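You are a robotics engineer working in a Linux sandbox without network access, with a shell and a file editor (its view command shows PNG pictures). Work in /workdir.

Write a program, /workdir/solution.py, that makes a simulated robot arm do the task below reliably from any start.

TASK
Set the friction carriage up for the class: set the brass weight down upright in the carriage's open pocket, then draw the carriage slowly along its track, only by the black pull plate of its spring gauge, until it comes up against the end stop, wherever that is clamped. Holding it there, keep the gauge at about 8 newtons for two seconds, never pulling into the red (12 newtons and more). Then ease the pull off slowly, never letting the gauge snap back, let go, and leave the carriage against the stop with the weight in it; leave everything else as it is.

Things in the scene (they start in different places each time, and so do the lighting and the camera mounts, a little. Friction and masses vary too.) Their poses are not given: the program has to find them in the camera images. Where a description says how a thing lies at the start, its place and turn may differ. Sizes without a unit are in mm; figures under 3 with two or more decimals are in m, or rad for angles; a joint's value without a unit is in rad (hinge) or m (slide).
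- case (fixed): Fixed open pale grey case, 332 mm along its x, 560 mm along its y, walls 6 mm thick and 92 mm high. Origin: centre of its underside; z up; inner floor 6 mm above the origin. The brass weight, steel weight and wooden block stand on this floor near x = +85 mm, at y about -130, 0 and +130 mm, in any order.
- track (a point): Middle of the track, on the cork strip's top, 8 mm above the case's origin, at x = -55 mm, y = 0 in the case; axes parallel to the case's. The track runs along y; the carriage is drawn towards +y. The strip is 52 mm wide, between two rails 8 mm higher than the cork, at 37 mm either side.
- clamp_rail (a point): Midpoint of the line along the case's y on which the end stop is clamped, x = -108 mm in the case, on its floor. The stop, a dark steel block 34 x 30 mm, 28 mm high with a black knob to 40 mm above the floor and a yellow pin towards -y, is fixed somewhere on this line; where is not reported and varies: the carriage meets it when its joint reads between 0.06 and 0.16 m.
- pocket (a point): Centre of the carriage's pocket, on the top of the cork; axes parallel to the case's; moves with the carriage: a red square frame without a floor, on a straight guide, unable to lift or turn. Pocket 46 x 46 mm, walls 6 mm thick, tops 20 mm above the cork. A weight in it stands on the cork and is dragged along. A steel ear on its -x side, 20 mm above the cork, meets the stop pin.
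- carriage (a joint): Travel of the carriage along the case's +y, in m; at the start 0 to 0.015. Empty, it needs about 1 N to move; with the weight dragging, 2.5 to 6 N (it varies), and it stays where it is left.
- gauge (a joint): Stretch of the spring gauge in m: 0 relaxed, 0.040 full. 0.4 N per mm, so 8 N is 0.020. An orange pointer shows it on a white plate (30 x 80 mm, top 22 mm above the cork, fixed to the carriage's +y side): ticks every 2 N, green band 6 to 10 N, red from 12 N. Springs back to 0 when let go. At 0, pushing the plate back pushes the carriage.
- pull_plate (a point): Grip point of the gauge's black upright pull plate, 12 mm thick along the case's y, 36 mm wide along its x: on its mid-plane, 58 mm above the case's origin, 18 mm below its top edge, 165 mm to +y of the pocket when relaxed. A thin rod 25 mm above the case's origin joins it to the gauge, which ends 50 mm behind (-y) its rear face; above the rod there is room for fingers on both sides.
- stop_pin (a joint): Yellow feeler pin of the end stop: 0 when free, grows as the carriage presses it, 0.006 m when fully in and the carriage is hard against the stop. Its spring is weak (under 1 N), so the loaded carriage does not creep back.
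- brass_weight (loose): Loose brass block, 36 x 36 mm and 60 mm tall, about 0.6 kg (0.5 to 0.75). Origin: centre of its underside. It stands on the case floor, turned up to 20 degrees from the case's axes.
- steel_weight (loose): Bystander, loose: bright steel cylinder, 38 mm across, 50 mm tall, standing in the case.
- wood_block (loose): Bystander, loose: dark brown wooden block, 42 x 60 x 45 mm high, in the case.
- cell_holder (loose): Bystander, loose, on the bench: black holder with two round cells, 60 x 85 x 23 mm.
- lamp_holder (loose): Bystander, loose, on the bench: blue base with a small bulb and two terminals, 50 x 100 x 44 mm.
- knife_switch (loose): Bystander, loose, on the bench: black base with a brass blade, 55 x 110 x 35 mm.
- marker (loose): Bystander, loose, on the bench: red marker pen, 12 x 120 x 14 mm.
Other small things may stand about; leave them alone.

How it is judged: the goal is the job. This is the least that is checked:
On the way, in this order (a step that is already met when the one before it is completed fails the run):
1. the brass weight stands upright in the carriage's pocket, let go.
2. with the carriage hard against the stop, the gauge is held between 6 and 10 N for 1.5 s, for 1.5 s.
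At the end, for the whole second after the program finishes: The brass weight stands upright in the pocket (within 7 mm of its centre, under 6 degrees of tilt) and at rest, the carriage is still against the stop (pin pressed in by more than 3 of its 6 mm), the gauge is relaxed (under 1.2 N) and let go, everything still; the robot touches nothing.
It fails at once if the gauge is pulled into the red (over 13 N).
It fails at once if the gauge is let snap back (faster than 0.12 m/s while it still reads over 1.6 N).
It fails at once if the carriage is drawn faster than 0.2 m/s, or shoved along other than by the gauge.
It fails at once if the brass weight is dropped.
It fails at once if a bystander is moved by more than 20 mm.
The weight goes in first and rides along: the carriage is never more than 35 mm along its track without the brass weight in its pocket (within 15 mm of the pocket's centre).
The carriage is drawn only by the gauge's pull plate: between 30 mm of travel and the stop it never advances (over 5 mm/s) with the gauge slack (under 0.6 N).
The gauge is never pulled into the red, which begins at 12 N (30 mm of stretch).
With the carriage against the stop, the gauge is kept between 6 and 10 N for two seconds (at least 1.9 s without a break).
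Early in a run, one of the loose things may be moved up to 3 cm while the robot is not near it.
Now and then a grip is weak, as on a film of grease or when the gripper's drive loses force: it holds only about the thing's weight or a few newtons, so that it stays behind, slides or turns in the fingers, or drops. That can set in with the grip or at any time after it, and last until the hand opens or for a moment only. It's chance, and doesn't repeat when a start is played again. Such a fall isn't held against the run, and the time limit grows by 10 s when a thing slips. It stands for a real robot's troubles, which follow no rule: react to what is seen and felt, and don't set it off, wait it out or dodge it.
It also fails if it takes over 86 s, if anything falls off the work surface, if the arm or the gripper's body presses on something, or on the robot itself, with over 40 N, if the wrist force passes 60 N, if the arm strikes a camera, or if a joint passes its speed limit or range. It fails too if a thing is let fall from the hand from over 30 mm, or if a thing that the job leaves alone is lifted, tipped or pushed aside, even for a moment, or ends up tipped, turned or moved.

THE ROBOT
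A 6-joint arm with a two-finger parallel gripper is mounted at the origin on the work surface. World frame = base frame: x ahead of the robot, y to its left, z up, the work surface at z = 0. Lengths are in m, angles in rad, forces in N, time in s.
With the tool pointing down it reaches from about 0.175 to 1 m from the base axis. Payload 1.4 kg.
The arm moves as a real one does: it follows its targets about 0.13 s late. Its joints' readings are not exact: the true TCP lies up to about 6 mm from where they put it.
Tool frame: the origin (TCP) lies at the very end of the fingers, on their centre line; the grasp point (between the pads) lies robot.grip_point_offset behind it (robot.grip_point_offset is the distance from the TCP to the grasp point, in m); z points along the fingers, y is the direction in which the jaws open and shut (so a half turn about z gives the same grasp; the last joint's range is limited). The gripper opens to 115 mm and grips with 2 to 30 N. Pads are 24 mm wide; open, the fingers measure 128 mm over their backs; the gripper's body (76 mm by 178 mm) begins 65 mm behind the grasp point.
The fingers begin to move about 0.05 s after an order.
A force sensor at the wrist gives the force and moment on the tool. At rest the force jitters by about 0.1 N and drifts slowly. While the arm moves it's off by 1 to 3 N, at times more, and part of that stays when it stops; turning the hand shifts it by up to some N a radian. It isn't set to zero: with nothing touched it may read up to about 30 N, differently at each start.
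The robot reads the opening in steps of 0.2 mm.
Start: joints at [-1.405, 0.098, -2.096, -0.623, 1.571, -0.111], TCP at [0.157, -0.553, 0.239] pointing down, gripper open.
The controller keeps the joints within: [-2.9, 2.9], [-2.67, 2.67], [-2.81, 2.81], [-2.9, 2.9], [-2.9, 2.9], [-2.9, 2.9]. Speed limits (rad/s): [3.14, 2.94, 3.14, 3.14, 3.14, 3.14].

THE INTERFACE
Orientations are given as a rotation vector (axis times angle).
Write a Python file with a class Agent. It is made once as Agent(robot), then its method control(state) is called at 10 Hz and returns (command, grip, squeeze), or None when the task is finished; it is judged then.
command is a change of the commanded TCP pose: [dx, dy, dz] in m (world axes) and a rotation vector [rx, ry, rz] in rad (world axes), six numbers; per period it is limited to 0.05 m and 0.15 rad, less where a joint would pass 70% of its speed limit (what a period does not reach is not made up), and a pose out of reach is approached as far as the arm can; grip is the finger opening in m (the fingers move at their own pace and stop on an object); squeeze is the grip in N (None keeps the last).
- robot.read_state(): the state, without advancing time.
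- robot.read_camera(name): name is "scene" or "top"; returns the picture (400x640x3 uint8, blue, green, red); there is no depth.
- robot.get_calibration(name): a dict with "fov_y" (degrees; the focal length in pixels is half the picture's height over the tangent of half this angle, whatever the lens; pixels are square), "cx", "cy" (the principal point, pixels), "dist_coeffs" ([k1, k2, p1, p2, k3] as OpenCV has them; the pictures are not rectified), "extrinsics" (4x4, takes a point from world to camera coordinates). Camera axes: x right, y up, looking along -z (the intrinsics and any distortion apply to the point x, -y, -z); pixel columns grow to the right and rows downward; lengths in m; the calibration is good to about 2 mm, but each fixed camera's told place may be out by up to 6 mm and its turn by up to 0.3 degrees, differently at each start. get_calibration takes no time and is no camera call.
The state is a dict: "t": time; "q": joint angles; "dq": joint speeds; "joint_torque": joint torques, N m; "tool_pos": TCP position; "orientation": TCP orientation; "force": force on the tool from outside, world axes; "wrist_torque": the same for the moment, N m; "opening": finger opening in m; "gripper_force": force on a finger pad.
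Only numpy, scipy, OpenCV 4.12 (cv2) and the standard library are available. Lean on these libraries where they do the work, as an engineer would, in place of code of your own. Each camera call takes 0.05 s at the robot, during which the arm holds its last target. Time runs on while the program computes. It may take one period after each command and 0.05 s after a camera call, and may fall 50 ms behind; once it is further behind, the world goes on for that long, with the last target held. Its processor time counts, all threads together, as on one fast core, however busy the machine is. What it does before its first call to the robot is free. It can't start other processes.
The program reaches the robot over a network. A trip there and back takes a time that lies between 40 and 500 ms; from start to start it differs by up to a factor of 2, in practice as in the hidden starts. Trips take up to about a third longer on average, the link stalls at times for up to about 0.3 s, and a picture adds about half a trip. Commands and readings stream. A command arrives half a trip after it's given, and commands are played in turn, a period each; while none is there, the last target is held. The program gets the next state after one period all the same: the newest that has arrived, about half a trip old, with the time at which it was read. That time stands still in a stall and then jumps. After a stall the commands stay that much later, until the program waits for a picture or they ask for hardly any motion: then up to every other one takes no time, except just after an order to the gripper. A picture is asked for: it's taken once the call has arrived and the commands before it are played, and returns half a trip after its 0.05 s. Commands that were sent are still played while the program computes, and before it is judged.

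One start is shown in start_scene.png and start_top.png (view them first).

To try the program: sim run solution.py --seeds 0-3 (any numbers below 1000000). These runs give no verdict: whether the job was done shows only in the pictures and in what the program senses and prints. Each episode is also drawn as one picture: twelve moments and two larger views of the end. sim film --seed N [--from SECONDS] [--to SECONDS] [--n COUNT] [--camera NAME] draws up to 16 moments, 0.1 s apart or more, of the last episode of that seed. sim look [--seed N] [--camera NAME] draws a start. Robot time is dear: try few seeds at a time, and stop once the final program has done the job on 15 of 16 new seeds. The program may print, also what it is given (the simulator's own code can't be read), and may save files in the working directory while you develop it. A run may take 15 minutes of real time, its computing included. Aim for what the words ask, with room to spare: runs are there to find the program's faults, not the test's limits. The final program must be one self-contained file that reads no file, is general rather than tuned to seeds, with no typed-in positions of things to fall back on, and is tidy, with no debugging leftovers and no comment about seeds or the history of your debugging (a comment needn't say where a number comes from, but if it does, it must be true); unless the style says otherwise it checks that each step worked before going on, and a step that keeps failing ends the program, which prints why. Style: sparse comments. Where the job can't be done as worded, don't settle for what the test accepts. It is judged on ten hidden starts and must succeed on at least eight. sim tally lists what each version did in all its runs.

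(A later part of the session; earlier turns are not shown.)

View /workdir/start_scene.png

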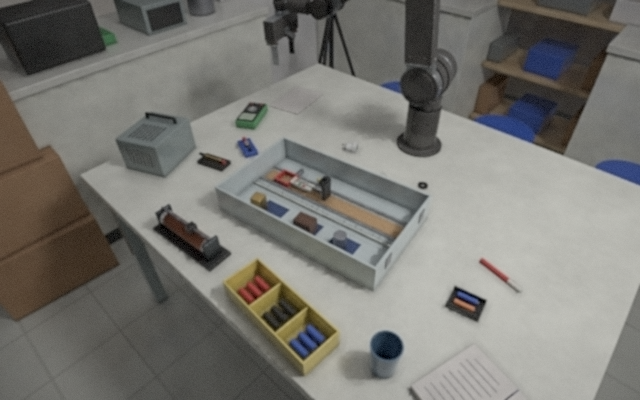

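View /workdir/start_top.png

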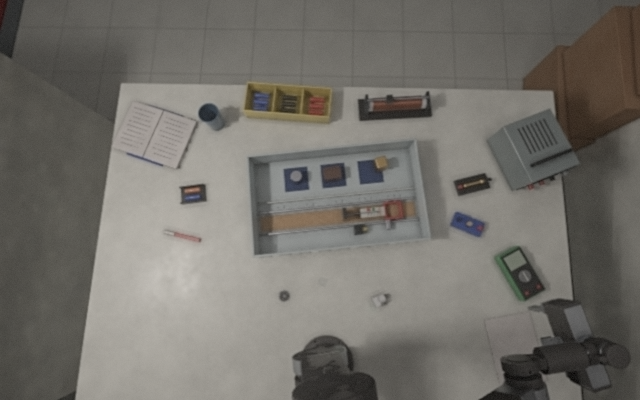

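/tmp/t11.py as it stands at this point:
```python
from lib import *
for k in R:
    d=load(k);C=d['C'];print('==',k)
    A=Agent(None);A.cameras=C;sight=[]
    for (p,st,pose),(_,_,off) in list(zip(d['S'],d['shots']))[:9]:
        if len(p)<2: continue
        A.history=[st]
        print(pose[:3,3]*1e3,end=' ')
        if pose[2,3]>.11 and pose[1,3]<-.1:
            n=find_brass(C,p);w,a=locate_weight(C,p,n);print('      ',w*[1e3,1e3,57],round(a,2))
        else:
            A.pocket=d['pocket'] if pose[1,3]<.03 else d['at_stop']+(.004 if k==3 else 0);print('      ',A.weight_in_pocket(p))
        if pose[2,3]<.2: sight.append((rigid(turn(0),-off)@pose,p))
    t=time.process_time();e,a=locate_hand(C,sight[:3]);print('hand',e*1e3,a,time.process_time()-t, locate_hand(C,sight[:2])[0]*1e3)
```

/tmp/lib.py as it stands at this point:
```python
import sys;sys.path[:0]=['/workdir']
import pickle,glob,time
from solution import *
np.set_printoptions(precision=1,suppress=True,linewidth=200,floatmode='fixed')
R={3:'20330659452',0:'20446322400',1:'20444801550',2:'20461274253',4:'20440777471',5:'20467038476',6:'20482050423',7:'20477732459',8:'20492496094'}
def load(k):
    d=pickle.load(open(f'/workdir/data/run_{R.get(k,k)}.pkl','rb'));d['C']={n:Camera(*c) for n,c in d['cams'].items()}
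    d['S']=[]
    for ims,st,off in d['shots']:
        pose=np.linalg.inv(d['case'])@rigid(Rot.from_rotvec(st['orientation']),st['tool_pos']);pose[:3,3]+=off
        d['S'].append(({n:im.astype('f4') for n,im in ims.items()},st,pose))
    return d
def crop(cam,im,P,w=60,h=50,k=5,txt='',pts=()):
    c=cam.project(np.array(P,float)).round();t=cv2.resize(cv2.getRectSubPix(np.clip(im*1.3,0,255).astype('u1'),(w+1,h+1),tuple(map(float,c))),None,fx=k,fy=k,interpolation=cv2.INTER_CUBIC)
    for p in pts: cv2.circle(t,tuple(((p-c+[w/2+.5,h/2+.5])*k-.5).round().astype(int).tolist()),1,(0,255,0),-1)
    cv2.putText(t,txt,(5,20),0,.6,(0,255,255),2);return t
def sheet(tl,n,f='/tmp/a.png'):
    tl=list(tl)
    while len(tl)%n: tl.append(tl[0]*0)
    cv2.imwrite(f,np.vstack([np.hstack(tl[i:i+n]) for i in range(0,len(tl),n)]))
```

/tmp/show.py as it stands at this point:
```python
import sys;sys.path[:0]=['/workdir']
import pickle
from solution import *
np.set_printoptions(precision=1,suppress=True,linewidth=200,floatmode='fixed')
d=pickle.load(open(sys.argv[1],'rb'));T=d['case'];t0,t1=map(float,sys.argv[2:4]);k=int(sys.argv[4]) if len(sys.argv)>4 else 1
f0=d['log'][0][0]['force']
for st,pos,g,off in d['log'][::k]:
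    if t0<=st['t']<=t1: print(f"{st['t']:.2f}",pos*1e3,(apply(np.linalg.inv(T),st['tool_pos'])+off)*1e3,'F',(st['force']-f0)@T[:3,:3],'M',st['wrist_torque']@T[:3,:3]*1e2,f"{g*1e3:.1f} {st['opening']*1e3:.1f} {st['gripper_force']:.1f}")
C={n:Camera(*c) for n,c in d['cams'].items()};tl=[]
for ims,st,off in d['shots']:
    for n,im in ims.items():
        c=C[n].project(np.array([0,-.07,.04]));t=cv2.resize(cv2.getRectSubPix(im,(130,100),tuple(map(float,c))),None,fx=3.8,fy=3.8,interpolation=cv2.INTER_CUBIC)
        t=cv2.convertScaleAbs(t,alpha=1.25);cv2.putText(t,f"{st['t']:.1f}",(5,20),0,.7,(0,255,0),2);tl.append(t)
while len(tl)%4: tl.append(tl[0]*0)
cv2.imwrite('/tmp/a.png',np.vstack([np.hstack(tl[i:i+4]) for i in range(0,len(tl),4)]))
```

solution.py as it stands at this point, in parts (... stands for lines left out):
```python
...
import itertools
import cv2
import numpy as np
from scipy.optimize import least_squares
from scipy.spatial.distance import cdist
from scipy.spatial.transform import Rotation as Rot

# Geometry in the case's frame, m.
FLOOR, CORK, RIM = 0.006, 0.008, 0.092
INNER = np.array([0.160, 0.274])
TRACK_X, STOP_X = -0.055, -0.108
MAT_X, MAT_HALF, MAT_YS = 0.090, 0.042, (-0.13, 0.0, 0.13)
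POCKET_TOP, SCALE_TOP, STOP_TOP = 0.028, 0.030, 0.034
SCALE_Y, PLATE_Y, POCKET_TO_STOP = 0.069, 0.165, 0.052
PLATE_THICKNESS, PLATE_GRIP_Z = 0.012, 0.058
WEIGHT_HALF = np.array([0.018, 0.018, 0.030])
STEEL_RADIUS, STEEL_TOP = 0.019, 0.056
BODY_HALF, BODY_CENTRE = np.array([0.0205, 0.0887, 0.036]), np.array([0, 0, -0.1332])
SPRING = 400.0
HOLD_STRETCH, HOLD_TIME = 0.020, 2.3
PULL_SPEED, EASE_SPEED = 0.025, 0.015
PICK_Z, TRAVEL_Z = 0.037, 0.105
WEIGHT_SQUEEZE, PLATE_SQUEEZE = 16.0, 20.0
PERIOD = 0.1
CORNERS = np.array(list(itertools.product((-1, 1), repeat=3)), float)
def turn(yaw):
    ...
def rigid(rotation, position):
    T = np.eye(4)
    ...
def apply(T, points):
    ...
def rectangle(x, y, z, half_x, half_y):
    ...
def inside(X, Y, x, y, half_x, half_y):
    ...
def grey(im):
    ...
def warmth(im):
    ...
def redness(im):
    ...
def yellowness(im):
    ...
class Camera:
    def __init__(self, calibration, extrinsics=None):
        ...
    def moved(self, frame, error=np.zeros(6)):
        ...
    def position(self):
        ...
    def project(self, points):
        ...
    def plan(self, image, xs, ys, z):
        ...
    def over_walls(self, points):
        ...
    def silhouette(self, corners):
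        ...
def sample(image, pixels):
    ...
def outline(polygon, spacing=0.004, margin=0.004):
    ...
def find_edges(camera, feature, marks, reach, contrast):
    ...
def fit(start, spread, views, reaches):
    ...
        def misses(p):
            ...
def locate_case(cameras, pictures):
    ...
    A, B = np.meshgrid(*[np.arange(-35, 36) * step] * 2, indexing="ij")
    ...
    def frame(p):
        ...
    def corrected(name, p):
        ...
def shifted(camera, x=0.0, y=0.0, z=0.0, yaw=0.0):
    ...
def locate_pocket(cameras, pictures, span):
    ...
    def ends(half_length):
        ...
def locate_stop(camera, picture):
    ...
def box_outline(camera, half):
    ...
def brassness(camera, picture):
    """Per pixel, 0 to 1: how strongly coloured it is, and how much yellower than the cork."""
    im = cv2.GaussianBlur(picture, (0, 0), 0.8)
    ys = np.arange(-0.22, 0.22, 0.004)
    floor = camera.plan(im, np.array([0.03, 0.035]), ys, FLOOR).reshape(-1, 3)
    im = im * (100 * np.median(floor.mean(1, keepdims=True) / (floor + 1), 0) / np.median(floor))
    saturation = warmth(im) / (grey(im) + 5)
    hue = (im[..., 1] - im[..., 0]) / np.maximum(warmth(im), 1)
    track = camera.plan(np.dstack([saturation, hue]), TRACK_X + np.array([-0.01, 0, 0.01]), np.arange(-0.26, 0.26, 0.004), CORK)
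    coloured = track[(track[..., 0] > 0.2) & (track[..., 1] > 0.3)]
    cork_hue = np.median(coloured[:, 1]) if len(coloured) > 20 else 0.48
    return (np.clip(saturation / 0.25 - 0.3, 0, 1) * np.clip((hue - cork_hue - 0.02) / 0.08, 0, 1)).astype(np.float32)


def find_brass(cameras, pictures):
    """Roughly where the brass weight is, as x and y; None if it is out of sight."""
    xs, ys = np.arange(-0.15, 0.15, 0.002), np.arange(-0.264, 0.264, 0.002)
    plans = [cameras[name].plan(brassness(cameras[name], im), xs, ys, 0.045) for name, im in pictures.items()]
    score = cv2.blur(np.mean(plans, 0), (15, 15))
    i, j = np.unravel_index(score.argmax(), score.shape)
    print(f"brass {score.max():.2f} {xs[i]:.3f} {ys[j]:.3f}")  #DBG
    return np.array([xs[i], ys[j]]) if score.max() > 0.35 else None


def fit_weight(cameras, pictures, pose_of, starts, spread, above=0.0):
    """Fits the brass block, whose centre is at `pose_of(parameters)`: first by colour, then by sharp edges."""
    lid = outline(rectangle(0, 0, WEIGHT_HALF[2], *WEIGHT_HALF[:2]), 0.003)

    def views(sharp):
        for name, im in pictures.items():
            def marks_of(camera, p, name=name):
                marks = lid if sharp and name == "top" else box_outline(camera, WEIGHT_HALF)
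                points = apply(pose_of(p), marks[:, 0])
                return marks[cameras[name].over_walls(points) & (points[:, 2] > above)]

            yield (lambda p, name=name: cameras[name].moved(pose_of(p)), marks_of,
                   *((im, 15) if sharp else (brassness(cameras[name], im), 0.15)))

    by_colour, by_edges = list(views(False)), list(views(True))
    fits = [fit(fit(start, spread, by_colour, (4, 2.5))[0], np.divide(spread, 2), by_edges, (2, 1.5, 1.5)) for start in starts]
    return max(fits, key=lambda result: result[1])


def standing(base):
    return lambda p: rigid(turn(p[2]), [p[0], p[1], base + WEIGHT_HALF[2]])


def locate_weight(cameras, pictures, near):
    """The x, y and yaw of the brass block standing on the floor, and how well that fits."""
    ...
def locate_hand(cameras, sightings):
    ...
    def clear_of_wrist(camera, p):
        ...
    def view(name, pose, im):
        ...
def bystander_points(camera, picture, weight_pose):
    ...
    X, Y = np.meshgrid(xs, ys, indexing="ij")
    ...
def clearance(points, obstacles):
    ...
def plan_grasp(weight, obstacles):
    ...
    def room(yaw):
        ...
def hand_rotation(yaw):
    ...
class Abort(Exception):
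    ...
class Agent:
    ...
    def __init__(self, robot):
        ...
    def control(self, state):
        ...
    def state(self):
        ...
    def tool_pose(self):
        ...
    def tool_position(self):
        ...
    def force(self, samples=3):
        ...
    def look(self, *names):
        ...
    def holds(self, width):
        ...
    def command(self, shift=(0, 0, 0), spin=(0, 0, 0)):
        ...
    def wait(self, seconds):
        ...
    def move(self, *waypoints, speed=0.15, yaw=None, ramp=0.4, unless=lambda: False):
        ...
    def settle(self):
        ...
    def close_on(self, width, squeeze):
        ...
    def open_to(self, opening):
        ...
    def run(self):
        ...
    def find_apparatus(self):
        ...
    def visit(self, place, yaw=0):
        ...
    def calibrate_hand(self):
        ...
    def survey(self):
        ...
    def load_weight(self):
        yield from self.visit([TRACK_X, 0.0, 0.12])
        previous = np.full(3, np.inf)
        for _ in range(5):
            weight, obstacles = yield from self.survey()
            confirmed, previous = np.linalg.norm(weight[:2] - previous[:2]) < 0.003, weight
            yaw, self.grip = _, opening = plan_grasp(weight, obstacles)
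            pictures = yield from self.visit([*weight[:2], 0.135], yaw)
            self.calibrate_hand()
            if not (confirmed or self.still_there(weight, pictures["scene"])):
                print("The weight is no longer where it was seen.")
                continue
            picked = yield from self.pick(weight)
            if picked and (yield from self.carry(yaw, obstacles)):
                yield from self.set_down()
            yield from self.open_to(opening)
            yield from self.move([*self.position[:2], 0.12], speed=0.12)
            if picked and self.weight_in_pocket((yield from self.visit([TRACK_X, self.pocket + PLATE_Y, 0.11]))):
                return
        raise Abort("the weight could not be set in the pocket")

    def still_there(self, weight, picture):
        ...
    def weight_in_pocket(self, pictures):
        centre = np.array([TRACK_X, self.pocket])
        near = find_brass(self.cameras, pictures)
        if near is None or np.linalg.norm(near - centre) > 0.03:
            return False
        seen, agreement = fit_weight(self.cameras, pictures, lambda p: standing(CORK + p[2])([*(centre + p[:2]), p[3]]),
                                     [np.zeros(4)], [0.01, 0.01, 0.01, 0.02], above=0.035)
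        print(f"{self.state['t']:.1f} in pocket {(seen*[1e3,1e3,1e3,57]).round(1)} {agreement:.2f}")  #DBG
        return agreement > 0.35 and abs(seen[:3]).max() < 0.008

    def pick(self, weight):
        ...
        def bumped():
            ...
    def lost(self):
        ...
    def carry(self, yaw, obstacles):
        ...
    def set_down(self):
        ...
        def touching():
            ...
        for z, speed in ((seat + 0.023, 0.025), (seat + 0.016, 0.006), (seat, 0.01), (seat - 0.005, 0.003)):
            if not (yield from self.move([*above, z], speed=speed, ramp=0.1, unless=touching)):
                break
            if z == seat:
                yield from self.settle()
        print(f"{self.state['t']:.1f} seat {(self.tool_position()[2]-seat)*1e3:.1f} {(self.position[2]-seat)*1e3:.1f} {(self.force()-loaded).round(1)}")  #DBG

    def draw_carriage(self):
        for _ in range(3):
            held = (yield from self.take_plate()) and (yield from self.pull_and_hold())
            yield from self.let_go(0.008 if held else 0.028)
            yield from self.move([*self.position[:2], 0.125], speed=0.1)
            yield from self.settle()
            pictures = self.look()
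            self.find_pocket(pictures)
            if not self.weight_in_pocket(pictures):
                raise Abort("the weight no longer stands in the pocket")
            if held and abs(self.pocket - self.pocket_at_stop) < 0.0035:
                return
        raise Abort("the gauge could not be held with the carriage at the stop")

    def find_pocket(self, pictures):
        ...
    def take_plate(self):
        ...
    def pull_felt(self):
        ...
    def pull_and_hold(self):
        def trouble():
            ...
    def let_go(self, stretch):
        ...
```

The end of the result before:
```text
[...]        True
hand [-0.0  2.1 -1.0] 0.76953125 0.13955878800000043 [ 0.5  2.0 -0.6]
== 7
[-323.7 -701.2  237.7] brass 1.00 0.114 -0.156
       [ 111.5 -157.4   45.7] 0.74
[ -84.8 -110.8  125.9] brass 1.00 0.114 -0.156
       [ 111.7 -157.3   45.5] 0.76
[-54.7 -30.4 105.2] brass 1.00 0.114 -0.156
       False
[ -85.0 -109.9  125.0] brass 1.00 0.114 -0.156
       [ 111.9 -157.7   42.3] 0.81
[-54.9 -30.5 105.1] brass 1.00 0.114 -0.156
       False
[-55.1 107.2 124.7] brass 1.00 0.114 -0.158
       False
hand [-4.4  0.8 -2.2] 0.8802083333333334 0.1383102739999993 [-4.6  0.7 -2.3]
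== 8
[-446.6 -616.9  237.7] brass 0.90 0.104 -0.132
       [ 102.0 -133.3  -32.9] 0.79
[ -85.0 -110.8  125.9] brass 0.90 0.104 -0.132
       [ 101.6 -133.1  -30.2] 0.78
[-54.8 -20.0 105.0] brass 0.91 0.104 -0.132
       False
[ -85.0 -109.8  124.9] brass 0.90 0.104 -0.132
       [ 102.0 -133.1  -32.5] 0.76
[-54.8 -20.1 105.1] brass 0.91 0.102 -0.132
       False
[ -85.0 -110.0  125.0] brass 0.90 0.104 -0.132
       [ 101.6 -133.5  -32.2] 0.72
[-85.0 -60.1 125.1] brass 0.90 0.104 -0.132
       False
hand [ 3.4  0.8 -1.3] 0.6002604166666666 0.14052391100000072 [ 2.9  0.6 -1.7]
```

```bash
cd /workdir; python3 - <<'E'
s=open('solution.py').read()
a=s.index('    def views(sharp):');b=s.index('def standing')
s=s[:a]+'''    def view(name, feature, contrast, whole=True):
        def marks_of(camera, p):
            marks = box_outline(camera, WEIGHT_HALF) if whole else lid
            points = apply(pose_of(p), marks[:, 0])
            return marks[cameras[name].over_walls(points) & (points[:, 2] > above)]

        return lambda p: cameras[name].moved(pose_of(p)), marks_of, feature, contrast

    by_hue = [view(name, brassness(cameras[name], im), 0.15) for name, im in pictures.items()]
    by_warmth = [view(name, warmth(im) + yellowness(im), 8) for name, im in pictures.items()]
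    by_edges = [view(name, im, 15, whole=name != "top") for name, im in pictures.items()]
    rough = [fit(start, spread, views, (4, 2.5))[0] for start in starts for views in (by_hue, by_warmth)]
    return max((fit(p, np.divide(spread, 2), by_edges, (2, 1.5, 1.5)) for p in rough), key=lambda result: result[1])


'''+s[b:]
s=s.replace("(hue - cork_hue - 0.02) / 0.08","(hue - cork_hue - 0.015) / 0.07").replace("score.max() > 0.35","score.max() > 0.25")
s=s.replace("return agreement > 0.35 and abs(seen[:3]).max() < 0.008","return agreement > 0.35 and (abs(seen[:3]) < (0.009, 0.009, 0.011)).all()")
s=s.replace("""            if picked and (yield from self.carry(yaw, obstacles)):
                yield from self.set_down()
""","""            if picked:
                yield from self.deliver(yaw, obstacles)
""")
a=s.index('    def carry');b=s.index('    def draw_carriage')
s=s[:a]+'''    def deliver(self, yaw, obstacles):
        """Carries the weight into the pocket, or back to its place if it will not go in."""
        start = self.position[:2]
        route = [start, (LANE_X, start[1]), (LANE_X, self.pocket), (TRACK_X, self.pocket)]
        swept = np.vstack([np.linspace(a, b, 30) for a, b in zip(route, route[1:])])
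        height = PICK_Z + (0.036 if clearance(swept[10:], obstacles) > 0.034 else 0.066)
        print("lift", round(height - PICK_Z, 3), "yaw", round(yaw, 2))  #DBG
        if not (yield from self.carry(route, height, np.round(yaw / (np.pi / 2)) * np.pi / 2)):
            return
        early = yield from self.set_down(CORK)
        if early > 0.012 and not self.lost() and self.slide_in_fingers() < early - 0.010:
            print("The weight met the pocket's rim.")
            if (yield from self.carry(route[::-1], height, yaw)):
                yield from self.set_down(FLOOR)

    def carry(self, route, height, yaw):
        yield from self.move([*route[0], height], speed=0.1, ramp=0.2)
        yield from self.move(*([*point, height] for point in route[1:]), speed=0.2, yaw=yaw, unless=self.lost)
        yield from self.settle()
        if self.lost():
            print("The weight slipped from the fingers.")
        return not self.lost()

    def set_down(self, ground):
        """Lowers the weight until it is borne; returns how far above the `ground` that was."""
        above, loaded = self.position[:2], self.force()

        def touching():
            return self.force(2)[2] - loaded[2] > 3.5

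        seat = PICK_Z + ground - FLOOR
        for z, speed in ((seat + 0.023, 0.025), (seat, 0.009), (seat - 0.005, 0.003)):
            if not (yield from self.move([*above, z], speed=speed, ramp=0.1, unless=touching)):
                break
        early = self.tool_position()[2] - seat
        print(f"{self.state['t']:.1f} seat {early*1e3:.1f} {(self.position[2]-seat)*1e3:.1f} {(self.force()-loaded).round(1)}")  #DBG
        yield from self.move([*above, seat + early - 0.0005], speed=0.05, ramp=0.1)
        return early

    def slide_in_fingers(self):
        pictures = self.look("scene")
        tool = self.tool_pose()
        (_, slide), _ = fit_weight(self.cameras, pictures, lambda p: tool @ rigid(hand_rotation(0), [p[0], 0, p[1]]),
                                   [(0, 0), (0, 0.01), (0, 0.02)], [0.01, 0.01], above=0.035)
        return slide

'''+s[b:]
s=s.replace("TRACK_X, STOP_X = -0.055, -0.108","TRACK_X, STOP_X, LANE_X = -0.055, -0.108, 0.005")
open('solution.py','w').write(s)
E
OMP_NUM_THREADS=1 python3 /tmp/t11.py | grep -E '^ +\[|=='; cat solution.py logtail.py > dev.py; sim run dev.py --seeds 7-14
```

```text
== 3
       [  85.4 -131.5    6.1] 0.84
       [  85.4 -131.4    9.8] 0.87
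== 0
       [85.4 55.3  8.7] 0.9
       [85.5 55.3  7.5] 0.9
== 1
       [  72.1 -120.3   17.2] 0.74
       [  71.9 -120.5   14.8] 0.68
== 2
       [ 75.2  32.3 -10.2] 0.76
       [75.8 32.2 -5.8] 0.68
       [75.9 31.8 -8.4] 0.77
       [75.5 32.4 -9.1] 0.77
== 4
       [64.5 25.8  6.6] 0.72
       [65.2 25.8  3.8] 0.76
== 5
       [ 110.3 -140.3    3.7] 0.92
       [ 110.9 -140.8    4.6] 0.92
== 6
       [ 70.6  25.5 -37.0] 0.6
       [ 71.8  25.5 -31.4] 0.7
== 7
       [ 111.6 -157.5   46.2] 0.76
       [ 111.7 -157.3  -44.0] 0.77
       [ 111.7 -157.5   45.7] 0.8
== 8
       [ 102.0 -133.4  -32.2] 0.81
       [ 101.7 -133.5  -32.7] 0.8
       [ 101.7 -133.2  -32.5] 0.75
       [ 101.7 -133.6  -31.5] 0.77
seed 7: ran (42.71 s, 0.72 s of it while the program computed)
  peaks (forces smoothed over 0.04 s; joint_speed as a share of its limit): {'wrist_N': 11.42, 'joint_speed': 0.29}
  printed:
    case 0.89 pocket -0.1954 1.00 stop -0.0088 1.00
    brass 1.00 0.114 -0.156
    6.7 weight [ 0.1118 -0.1576 -0.7598] 0.77
    8.9 hand [-4.3  1.  -2.1] 0.79
    8.9 hover [-0.6  1.4  8.1] 0.59
    brass 1.00 0.104 -0.168
    13.1 load [-0.1  0.4 -6.9]
    lift 0.036 yaw -0.76
    19.5 seat -0.8 -2.6 [-1.3  0.5  4.9]
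    brass 0.91 -0.054 -0.196
    23.1 in pocket [ 1.5  0.4  0.2 -1.2] 0.81
    26.0 gripped [-0.79 -0.37  0.14]
    33.3 gauge 7.99 8.05 force [ 3.05 -7.06  5.28]
    39.1 let go [ 2.09 -1.96  6.91] drift [ 0.25  0.26 -0.38]
    41.2 top pocket-stop 0.4 1.00
    brass 0.80 -0.052 -0.068
    41.2 in pocket [ 1.5 -4.6 -1.1  0.2] 0.76
    /workdir/data/run_20872931864.pkl
seed 8: ran (40.69 s, 0.7 s of it while the program computed)
  peaks (forces smoothed over 0.04 s; joint_speed as a share of its limit): {'wrist_N': 9.44, 'joint_speed': 0.3}
  printed:
    case 0.85 pocket -0.1848 0.83 stop -0.0415 0.94
    brass 0.92 0.102 -0.132
    6.7 weight [ 0.1019 -0.1337 -0.5941] 0.78
    8.8 hand [ 2.5  0.8 -1.7] 0.59
    8.8 hover [ 0.3  2.9 -2.7] 0.59
    brass 0.97 0.100 -0.130
    12.8 load [ 0.1 -0.3 -7.3]
    lift 0.036 yaw -0.59
    19.2 seat -0.7 -2.6 [-1.3  0.5  4.9]
    brass 0.73 -0.060 -0.190
    22.9 in pocket [-1.7 -0.4  0.7  0.4] 0.82
    25.7 gripped [-0.97  0.14  0.49]
    31.4 gauge 8.92 8.04 force [ 2.06 -7.55  1.66]
    37.3 let go [-0.83 -1.73  6.76] drift [-0.29 -0.04  0.21]
    39.2 top pocket-stop -0.5 0.75
    brass 0.67 -0.060 -0.104
    39.2 in pocket [-0.7 -3.5  0.5 -1.2] 0.86
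    /workdir/data/run_20874382246.pkl
seed 9: ran (44.53 s, 0.66 s of it while the program computed)
  peaks (forces smoothed over 0.04 s; joint_speed as a share of its limit): {'wrist_N': 16.0, 'joint_speed': 0.19}
  printed:
    case 0.90 pocket -0.1794 0.97 stop -0.0022 0.91
    brass 0.99 0.106 0.204
    5.8 weight [ 0.1059  0.2045 -0.9468] 0.78
    8.6 hand [ 5.2  3.1 -2.8] 0.74
    8.6 hover [ 1.1  0.4 -0.1] 0.75
    brass 0.98 0.100 0.200
    12.6 load [ 0.2 -0.  -5.4]
    lift 0.036 yaw 0.62
    20.4 seat -0.6 -2.1 [-0.7  1.   3.9]
    brass 0.97 -0.050 -0.186
    23.8 in pocket [ 3.3  2.3 -1.8  0.3] 0.74
    26.6 gripped [-0.46 -0.56 -0.33]
    33.6 gauge 8.80 7.86 force [ 7.46 -8.89 -6.03]
    34.9 gauge 8.57 7.51 force [ 8.27 -8.72 -6.65]
    40.9 let go [ 9.51 -2.3  -9.47] drift [ 0.13  0.04 -0.07]
    43.0 top pocket-stop -2.4 1.00
    brass 0.96 -0.048 -0.068
    43.0 in pocket [ 2.9 -3.4 -1.4 -0.4] 0.92
    /workdir/data/run_20879771467.pkl
seed 10: ran (39.57 s, 0.75 s of it while the program computed)
  peaks (forces smoothed over 0.04 s; joint_speed as a share of its limit): {'wrist_N': 9.99, 'joint_speed': 0.24}
  printed:
    case 0.91 pocket -0.1914 0.97 stop -0.0591 0.76
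    brass 0.90 0.092 -0.126
    6.6 weight [ 0.0887 -0.1242 -0.0457] 0.75
    8.9 hand [-1.9  1.9 -3.6] 0.70
    8.9 hover [0.6 0.3 0.2] 0.62
    brass 1.00 0.084 -0.136
    12.9 load [ 0.1 -0.  -5.5]
    lift 0.036 yaw -0.05
    19.1 seat -1.0 -2.4 [-0.8  0.1  2.8]
    brass 0.52 -0.058 -0.206
    22.8 in pocket [ 1.1  1.3 -2.7 -4.4] 0.71
    25.7 gripped [-0.51 -1.03 -0.23]
    30.9 gauge 8.10 7.97 force [ 0.56 -8.72  0.88]
    35.9 let go [-3.53 -2.94  7.12] drift [ 0.16 -0.28  0.11]
    38.0 top pocket-stop -0.8 1.00
    brass 0.45 -0.050 -0.124
    38.0 in pocket [ 1.6 -3.7 -1.6  0.3] 0.72
    /workdir/data/run_20873081309.pkl
seed 11: ran (42.5 s, 0.82 s of it while the program computed)
  peaks (forces smoothed over 0.04 s; joint_speed as a share of its limit): {'wrist_N': 9.22, 'joint_speed': 0.22}
  printed:
    case 0.89 pocket -0.1822 1.00 stop -0.0042 0.97
    brass 0.98 0.074 0.140
    6.3 weight [ 0.0718  0.1386 -0.8295] 0.75
    9.1 hand [-4.7 -0.6 -1.5] 0.66
    9.1 hover [ 0.9  0.5 -0.8] 0.67
    brass 1.00 0.058 0.124
    13.1 load [-0.4  0.3 -5.6]
    lift 0.036 yaw 0.74
    20.5 seat -1.1 -2.4 [-0.5 -0.2  3.1]
    brass 0.94 -0.052 -0.184
    24.0 in pocket [ 1.   0.8  0.8 -4.8] 0.84
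    26.9 gripped [-0.77 -0.25  0.18]
    33.9 gauge 8.43 7.99 force [ 5.52 -7.26  0.03]
    38.7 let go [ 5.13 -1.61  2.74] drift [-0.28  0.13 -0.41]
    41.0 top pocket-stop -0.8 0.90
    brass 0.90 -0.050 -0.062
    41.0 in pocket [ 1.5 -2.8 -0.1 -0.4] 0.89
    /workdir/data/run_20916414097.pkl
seed 12: ran (40.68 s, 0.77 s of it while the program computed)
  peaks (forces smoothed over 0.04 s; joint_speed as a share of its limit): {'wrist_N': 13.08, 'joint_speed': 0.26}
  printed:
    case 0.93 pocket -0.1825 1.00 stop -0.0531 1.00
    brass 1.00 0.112 -0.210
    6.8 weight [ 0.1102 -0.2099  0.5552] 0.74
    9.2 hand [-0.9  3.6 -2.2] 0.79
    9.2 hover [0.4 1.7 8. ] 0.66
    brass 1.00 0.112 -0.210
    13.2 load [-0.2  0.3 -5.4]
    lift 0.036 yaw 0.56
    19.5 seat -0.9 -2.6 [-0.9  0.4  4.7]
    brass 0.81 -0.056 -0.184
    23.2 in pocket [ 1.4  0.5  2.  -3.7] 0.67
    26.1 gripped [-0.87 -0.22  0.11]
    31.3 gauge 8.73 8.01 force [-3.64 -7.95  4.99]
    37.1 let go [-4.83 -2.78  7.62] drift [0.42 0.23 0.17]
    39.1 top pocket-stop -1.6 1.00
    brass 0.81 -0.052 -0.116
    39.1 in pocket [ 1.1 -3.7 -0.8  0.2] 0.75
    /workdir/data/run_20912479077.pkl
seed 13: ran (43.22 s, 0.87 s of it while the program computed)
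  peaks (forces smoothed over 0.04 s; joint_speed as a share of its limit): {'wrist_N': 10.77, 'joint_speed': 0.33}
  printed:
    case 0.94 pocket -0.1899 0.97 stop -0.0036 0.85
    brass 0.98 0.086 -0.010
    6.8 weight [ 0.0848 -0.0091  1.0383] 0.88
    9.2 hand [-2.4  3.9 -1.9] 0.62
    9.2 hover [ 0.3 -0.5 -4.1] 0.79
    brass 0.99 0.076 -0.022
    13.2 load [ 0.1 -0.1 -4.5]
    lift 0.036 yaw -0.53
    19.9 seat -0.8 -2.4 [-1.4  0.5  3.7]
    brass 0.82 -0.052 -0.192
    23.7 in pocket [ 1.9  0.8  6.5 -5.1] 0.66
    26.4 gripped [-0.76 -0.23  0.32]
    33.8 gauge 8.39 8.07 force [ 1.4  -7.    4.21]
    39.6 let go [ 0.23 -1.53  6.97] drift [-0.54  0.04 -0.17]
    41.7 top pocket-stop 0.8 1.00
    brass 0.80 -0.052 -0.062
    41.7 in pocket [ 1.2 -4.8 -0.5  0.2] 0.83
    /workdir/data/run_20917747030.pkl
seed 14: ran (40.37 s, 0.82 s of it while the program computed)
  peaks (forces smoothed over 0.04 s; joint_speed as a share of its limit): {'wrist_N': 11.55, 'joint_speed': 0.23}
  printed:
    case 0.87 pocket -0.1933 0.80 stop -0.0311 0.79
    brass 1.00 0.102 -0.140
    6.6 weight [ 0.0997 -0.1394  0.0655] 0.84
    8.8 hand [-2.   6.4 -2.5] 0.70
    8.8 hover [-0.4  0.3  6.8] 0.69
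    brass 1.00 0.096 -0.144
    12.6 load [-0.1 -0.2 -6.8]
    lift 0.036 yaw 0.07
    18.8 seat -0.8 -2.4 [-1.1  0.7  4. ]
    brass 0.67 -0.056 -0.198
    22.1 in pocket [ 1.7  0.2 -1.2 -0.3] 0.89
    24.9 gripped [-0.66 -0.53  0.31]
    32.0 gauge 8.00 7.93 force [ 6.7  -7.63 -5.31]
    37.0 let go [ 4.51 -2.02 -0.87] drift [ 0.1  -0.2  -0.03]
    38.9 top pocket-stop -0.6 1.00
    brass 0.61 -0.060 -0.098
    38.9 in pocket [ 1.7 -3.8 -0.9 -0.3] 0.95
    /workdir/data/run_20921957654.pkl
seed 7 drawn, picture: /workdir/pics/film_26_7.png
seed 8 drawn, picture: /workdir/pics/film_26_8.png
seed 9 drawn, picture: /workdir/pics/film_26_9.png
seed 10 drawn, picture: /workdir/pics/film_26_10.png
seed 11 drawn, picture: /workdir/pics/film_26_11.png
seed 12 drawn, picture: /workdir/pics/film_26_12.png
seed 13 drawn, picture: /workdir/pics/film_26_13.png
seed 14 drawn, picture: /workdir/pics/film_26_14.png
8 run
```

```bash
cd /workdir; cat >> /tmp/lib.py <<'E'
R2={7:'20872931864',8:'20874382246',9:'20879771467',10:'20873081309',11:'20916414097',12:'20912479077',13:'20917747030',14:'20921957654'}
E
cat > /tmp/t12.py <<'E'
from lib import *
def lh(C,S):
    def mk(camera,p):
        m=box_outline(camera,BODY_HALF);return m[abs(m[:,0,1])>.045]
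    def view(name,pose,im):
        body=pose@rigid(turn(0),BODY_CENTRE)
        return lambda p:C[name].moved(rigid(turn(0),p[:3]+p[3]*np.array([-body[1,3],body[0,3],0]))@body),mk,-grey(im),8
    e,_=locate_hand(C,S)
    return fit([*e,0],[.01]*3+[.004],[view(n,pose,im) for pose,p in S for n,im in p.items()],(2,1.5))
for k,f in R2.items():
    d=load(f);C=d['C'];S=[(rigid(turn(0),-off)@pose,p) for (p,st,pose),(_,_,off) in zip(d['S'],d['shots'])][1:]
    L=[(pos[1],(st['force']@d['case'][:3,:3])) for st,pos,g,off in d['log'] if g==0 and abs(st['opening']-.012)<.002]
    L=np.array([[y,*F] for y,F in L]);m=(L[:,0]>L[0,0]+.03)&(L[:,0]<L[:,0].max()-.02)&(np.arange(len(L))<L[:,0].argmax())
    print(k,'first3',lh(C,S[:3])[0]*1e3,'all',lh(C,S)[0]*1e3,'wide',lh(C,[S[1],S[2],S[-1]])[0]*1e3,'Fx slope N/100mm',round(np.polyfit(L[m,0],L[m,1],1)[0]*.1,1),'drag',(L[0,2]-L[m,2].mean()).round(1))
    e=locate_hand(C,S)[0]
    print('     ',*[f"{(s[0][:2,3]*1e3).round()}:{(e+locate_hand(C,[(rigid(turn(0),e)@s[0],s[1])])[0])*1e3}" for s in S])
E
OMP_NUM_THREADS=1 python3 /tmp/t12.py; python3 /tmp/show.py data/run_20879771467.pkl 30.5 42 3
```

```text
7 first3 [-4.8  1.1 -2.4  5.4] all [-4.7  0.9 -2.3  4.5] wide [-4.4  1.1 -2.1  3.3] Fx slope N/100mm 4.2 drag 2.6
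      [-55.0  -1.0]:[-5.4  0.2 -3.0] [ -85.0 -131.0]:[-3.9  0.9 -2.1] [ 112.0 -158.0]:[-3.0  1.7 -5.0] [-50.0 -32.0]:[-4.7  0.7 -2.4] [-50.0 123.0]:[-5.7  0.3 -2.5] [-51.0 108.0]:[-5.0  0.6 -2.2]
8 first3 [ 2.2  0.8 -1.8  3.2] all [ 2.2  0.5 -2.3  1.7] wide [ 2.3  0.9 -2.1  2.4] Fx slope N/100mm 3.8 drag 3.2
      [-55.0  -1.0]:[ 1.7 -0.1 -2.8] [ -85.0 -131.0]:[-2.3 -1.5 -5.2] [ 102.0 -134.0]:[ 2.7  1.4 -0.7] [-57.0 -21.0]:[ 1.8 -0.4 -2.7] [-57.0  91.0]:[ 4.7  1.1 -1.4] [-57.0  75.0]:[ 2.0  0.6 -3.1]
9 first3 [ 5.1  3.1 -2.7  1.7] all [ 5.1  3.0 -3.0  2.3] wide [ 5.0  3.3 -2.4  1.2] Fx slope N/100mm 6.5 drag 1.5
      [-55.0  -1.0]:[ 4.8  2.6 -3.4] [ -85.0 -130.0]:[ 5.6  3.1 -4.6] [106.0 203.0]:[ 4.6  3.1 -1.8] [-60.0 -17.0]:[ 5.3  2.7 -3.2] [-60.0 127.0]:[ 4.1  2.2 -3.6] [-60.0 127.0]:[ 4.7  2.6 -4.1] [-60.0 110.0]:[ 4.7  3.3 -2.5]
10 first3 [-2.3  1.8 -3.7  3.0] all [-2.0  1.9 -3.3  1.4] wide [-1.6  2.2 -3.3 -1.1] Fx slope N/100mm 2.3 drag 2.0
      [-55.0  -1.0]:[-2.1  1.4 -3.8] [ -85.0 -131.0]:[-6.5 -2.3 -7.8] [  89.0 -125.0]:[-1.7  2.1 -3.8] [-53.0 -29.0]:[-2.4  1.6 -3.7] [-53.0  72.0]:[-1.5  2.7 -2.0] [-53.0  57.0]:[-1.6  1.9 -3.3]
11 first3 [-4.6 -0.8 -1.4  4.3] all [-4.3 -0.4 -1.1  4.5] wide [-4.1 -0.2 -1.0  3.6] Fx slope N/100mm 6.9 drag 1.9
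      [-55.0  -1.0]:[-4.9 -2.0 -2.0] [ -85.0 -131.0]:[-3.1  0.3 -0.3] [ 72.0 138.0]:[-5.2 -0.4 -2.4] [-50.0 -17.0]:[-4.2 -0.7 -1.7] [-50.0 129.0]:[-4.9 -0.5  0.5] [-50.0 115.0]:[-4.1 -0.3 -0.6]
12 first3 [-1.0  3.5 -2.2  0.5] all [-1.0  3.7 -2.3  0.6] wide [-0.5  4.3 -1.7 -2.5] Fx slope N/100mm -1.3 drag 2.5
      [-55.0  -1.0]:[-1.1  3.0 -2.7] [ -85.0 -131.0]:[-1.3  3.7 -2.0] [ 110.0 -211.0]:[-0.9  3.8 -1.9] [-54.0 -21.0]:[-1.0  3.4 -2.7] [-54.0  76.0]:[-1.6  3.3 -2.7] [-54.0  61.0]:[-0.0  5.1 -1.4]
13 first3 [-2.5  4.0 -1.8  3.2] all [-2.4  4.1 -1.7  2.7] wide [-2.6  4.0 -1.8  2.0] Fx slope N/100mm 3.0 drag 2.6
      [-55.0  -1.0]:[-1.9  4.0 -1.7] [ -85.0 -131.0]:[0.6 9.4 1.6] [ 85.0 -10.0]:[-4.2  3.1  6.6] [-52.0 -29.0]:[-1.9  4.1 -1.4] [-52.0 126.0]:[-1.9  4.5 -0.6] [-52.0 110.0]:[-2.6  4.1 -1.8]
14 first3 [-2.5  6.9 -2.3  9.9] all [-2.8  6.8 -2.0 11.2] wide [-2.7  6.8 -2.2 10.9] Fx slope N/100mm 8.6 drag 3.2
      [-55.0  -1.0]:[-2.7  6.2 -2.0] [ -85.0 -131.0]:[-1.5  6.3 -2.4] [  99.0 -140.0]:[-1.1  7.4 -3.6] [-53.0 -35.0]:[-2.5  6.3 -2.2] [-52.0  95.0]:[-2.2  6.5 -0.2] [-53.0  81.0]:[-3.6  5.9 -1.6]
30.74 [-55.0  88.3  46.5] [-54.8  79.9  46.3] F [ 4.0 -0.9 -2.7] M [-52.2 -96.5 -21.4] 0.0 12.0 20.0
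31.04 [-55.0  95.8  46.5] [-54.8  87.4  46.3] F [ 4.6 -0.5 -3.7] M [ -52.6 -100.8  -21.5] 0.0 12.0 20.0
31.34 [-55.0 103.2  46.5] [-54.8  94.9  46.4] F [ 4.2 -1.0 -3.4] M [ -51.8 -106.6  -20.9] 0.0 12.0 20.0
31.63 [-55.0 110.7  46.5] [-54.8 102.1  46.4] F [ 5.0 -0.5 -3.9] M [ -50.6 -110.6  -21.1] 0.0 12.0 20.0
31.94 [-55.0 118.2  46.5] [-54.7 109.8  46.4] F [ 5.2 -0.7 -4.0] M [ -53.0 -115.2  -21.4] 0.0 12.0 20.0
32.24 [-55.0 125.6  46.5] [-54.7 117.0  46.4] F [ 5.0 -1.8 -4.5] M [ -66.7 -114.5  -19.8] 0.0 12.0 19.9
32.54 [-55.0 131.2  46.5] [-54.8 123.8  46.4] F [ 5.6 -4.2 -5.4] M [-104.8 -125.2  -16.5] 0.0 12.0 19.9
32.84 [-55.0 131.8  46.5] [-54.8 129.4  46.4] F [ 6.4 -7.0 -6.4] M [-136.2 -130.2  -14.2] 0.0 12.0 20.0
33.14 [-55.0 131.6  46.5] [-54.8 130.5  46.4] F [ 6.4 -7.4 -6.4] M [-141.0 -130.8  -12.2] 0.0 12.0 20.0
33.92 [-55.0 130.1  46.5] [-54.8 130.5  46.4] F [ 6.4 -7.3 -6.5] M [-141.4 -131.3  -11.9] 0.0 12.0 20.0
34.23 [-55.0 129.8  46.5] [-54.8 130.0  46.4] F [ 6.9 -7.4 -6.7] M [-138.0 -141.1  -14.5] 0.0 12.0 20.0
35.00 [-55.0 129.8  46.5] [-54.9 129.6  46.4] F [ 7.6 -7.0 -6.8] M [-135.8 -150.1  -16.4] 0.0 12.0 20.0
35.30 [-55.0 129.8  46.5] [-54.9 129.6  46.4] F [ 7.5 -7.1 -6.9] M [-136.8 -149.7  -16.6] 0.0 12.0 20.0
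35.60 [-55.0 129.8  46.5] [-54.9 129.6  46.4] F [ 7.4 -7.0 -7.0] M [-136.2 -148.3  -14.1] 0.0 12.0 20.0
35.90 [-55.0 129.8  46.5] [-54.9 129.6  46.4] F [ 7.8 -6.9 -6.9] M [-136.5 -149.3  -15.9] 0.0 12.0 20.0
36.20 [-55.0 129.8  46.5] [-54.9 129.6  46.4] F [ 7.5 -7.1 -7.0] M [-136.7 -149.2  -14.7] 0.0 12.0 20.0
36.45 [-55.0 129.8  46.5] [-54.9 129.6  46.4] F [ 7.3 -7.1 -6.8] M [-135.9 -150.5  -16.3] 0.0 12.0 20.0
36.80 [-55.0 129.5  46.5] [-54.9 129.6  46.4] F [ 7.1 -7.1 -7.0] M [-134.9 -149.2  -14.7] 0.0 12.0 20.0
37.10 [-55.0 126.2  46.5] [-54.9 129.6  46.4] F [ 7.3 -6.8 -6.8] M [-134.8 -149.4  -16.8] 0.0 12.0 20.0
37.40 [-55.0 121.9  46.5] [-54.9 127.7  46.5] F [ 8.3 -6.0 -8.1] M [-122.9 -163.8  -16.9] 0.0 12.0 20.0
37.70 [-55.0 117.5  46.5] [-55.0 123.9  46.7] F [  9.3  -4.2 -11.4] M [ -95.7 -179.0  -18.3] 0.0 12.0 20.0
38.00 [-55.0 113.5  46.5] [-55.0 120.0  46.7] F [  9.2  -2.9 -10.6] M [ -73.5 -177.9  -19.2] 0.0 12.0 20.0
38.30 [-55.0 112.4  46.5] [-55.0 116.2  46.7] F [  8.8  -1.1 -10.2] M [ -51.3 -175.0  -20.3] 0.0 12.0 20.0
38.60 [-55.0 112.4  46.5] [-55.0 114.1  46.7] F [ 8.7 -0.7 -9.6] M [ -38.9 -171.8  -23.0] 0.0 12.0 20.0
38.90 [-55.0 112.4  46.5] [-55.0 114.1  46.7] F [  8.7  -0.6 -10.0] M [ -39.4 -172.6  -22.1] 0.0 12.0 20.0
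39.20 [-55.0 112.4  46.5] [-55.0 114.1  46.7] F [ 8.7 -0.6 -9.8] M [ -39.1 -171.9  -22.3] 0.0 12.0 20.0
39.49 [-55.0 112.4  46.5] [-55.0 114.1  46.7] F [  8.7  -0.8 -10.0] M [ -38.9 -172.6  -21.4] 0.0 12.0 20.0
39.80 [-55.0 112.4  46.5] [-55.0 114.1  46.7] F [ 8.6 -0.5 -9.8] M [ -39.2 -171.9  -23.0] 16.0 12.0 20.0
40.10 [-55.0 112.4  46.5] [-55.1 113.7  46.7] F [ 0.8  0.1 -0.0] M [-32.6 -35.9   3.7] 22.0 15.2 0.8
40.40 [-55.0 112.4  46.5] [-55.5 113.2  46.2] F [-0.7  1.5  0.0] M [-7.9 -9.9  4.0] 28.0 21.2 0.1
40.70 [-55.0 112.4  46.5] [-55.2 113.0  46.1] F [-0.8  1.7 -0.3] M [-5.4 -9.9  6.6] 38.0 27.2 0.0
40.99 [-55.0 112.4  53.9] [-55.1 112.9  46.1] F [-0.9  1.7 -0.2] M [-4.7 -9.4  4.2] 38.0 37.8 0.0
41.30 [-55.0 112.4  80.8] [-55.7 113.0  47.2] F [-0.9  1.7 -0.9] M [ -4.8 -10.5   5.1] 38.0 38.0 0.0
41.60 [-55.0 112.4 110.3] [-54.7 112.7  70.5] F [-0.8  1.2 -0.2] M [ -4.9 -11.3   4.7] 38.0 38.0 0.0
41.90 [-55.0 112.4 125.0] [-55.1 112.7  99.8] F [-0.3  1.4  0.0] M [-4.2 -9.3  4.5] 38.0 38.0 0.0
```

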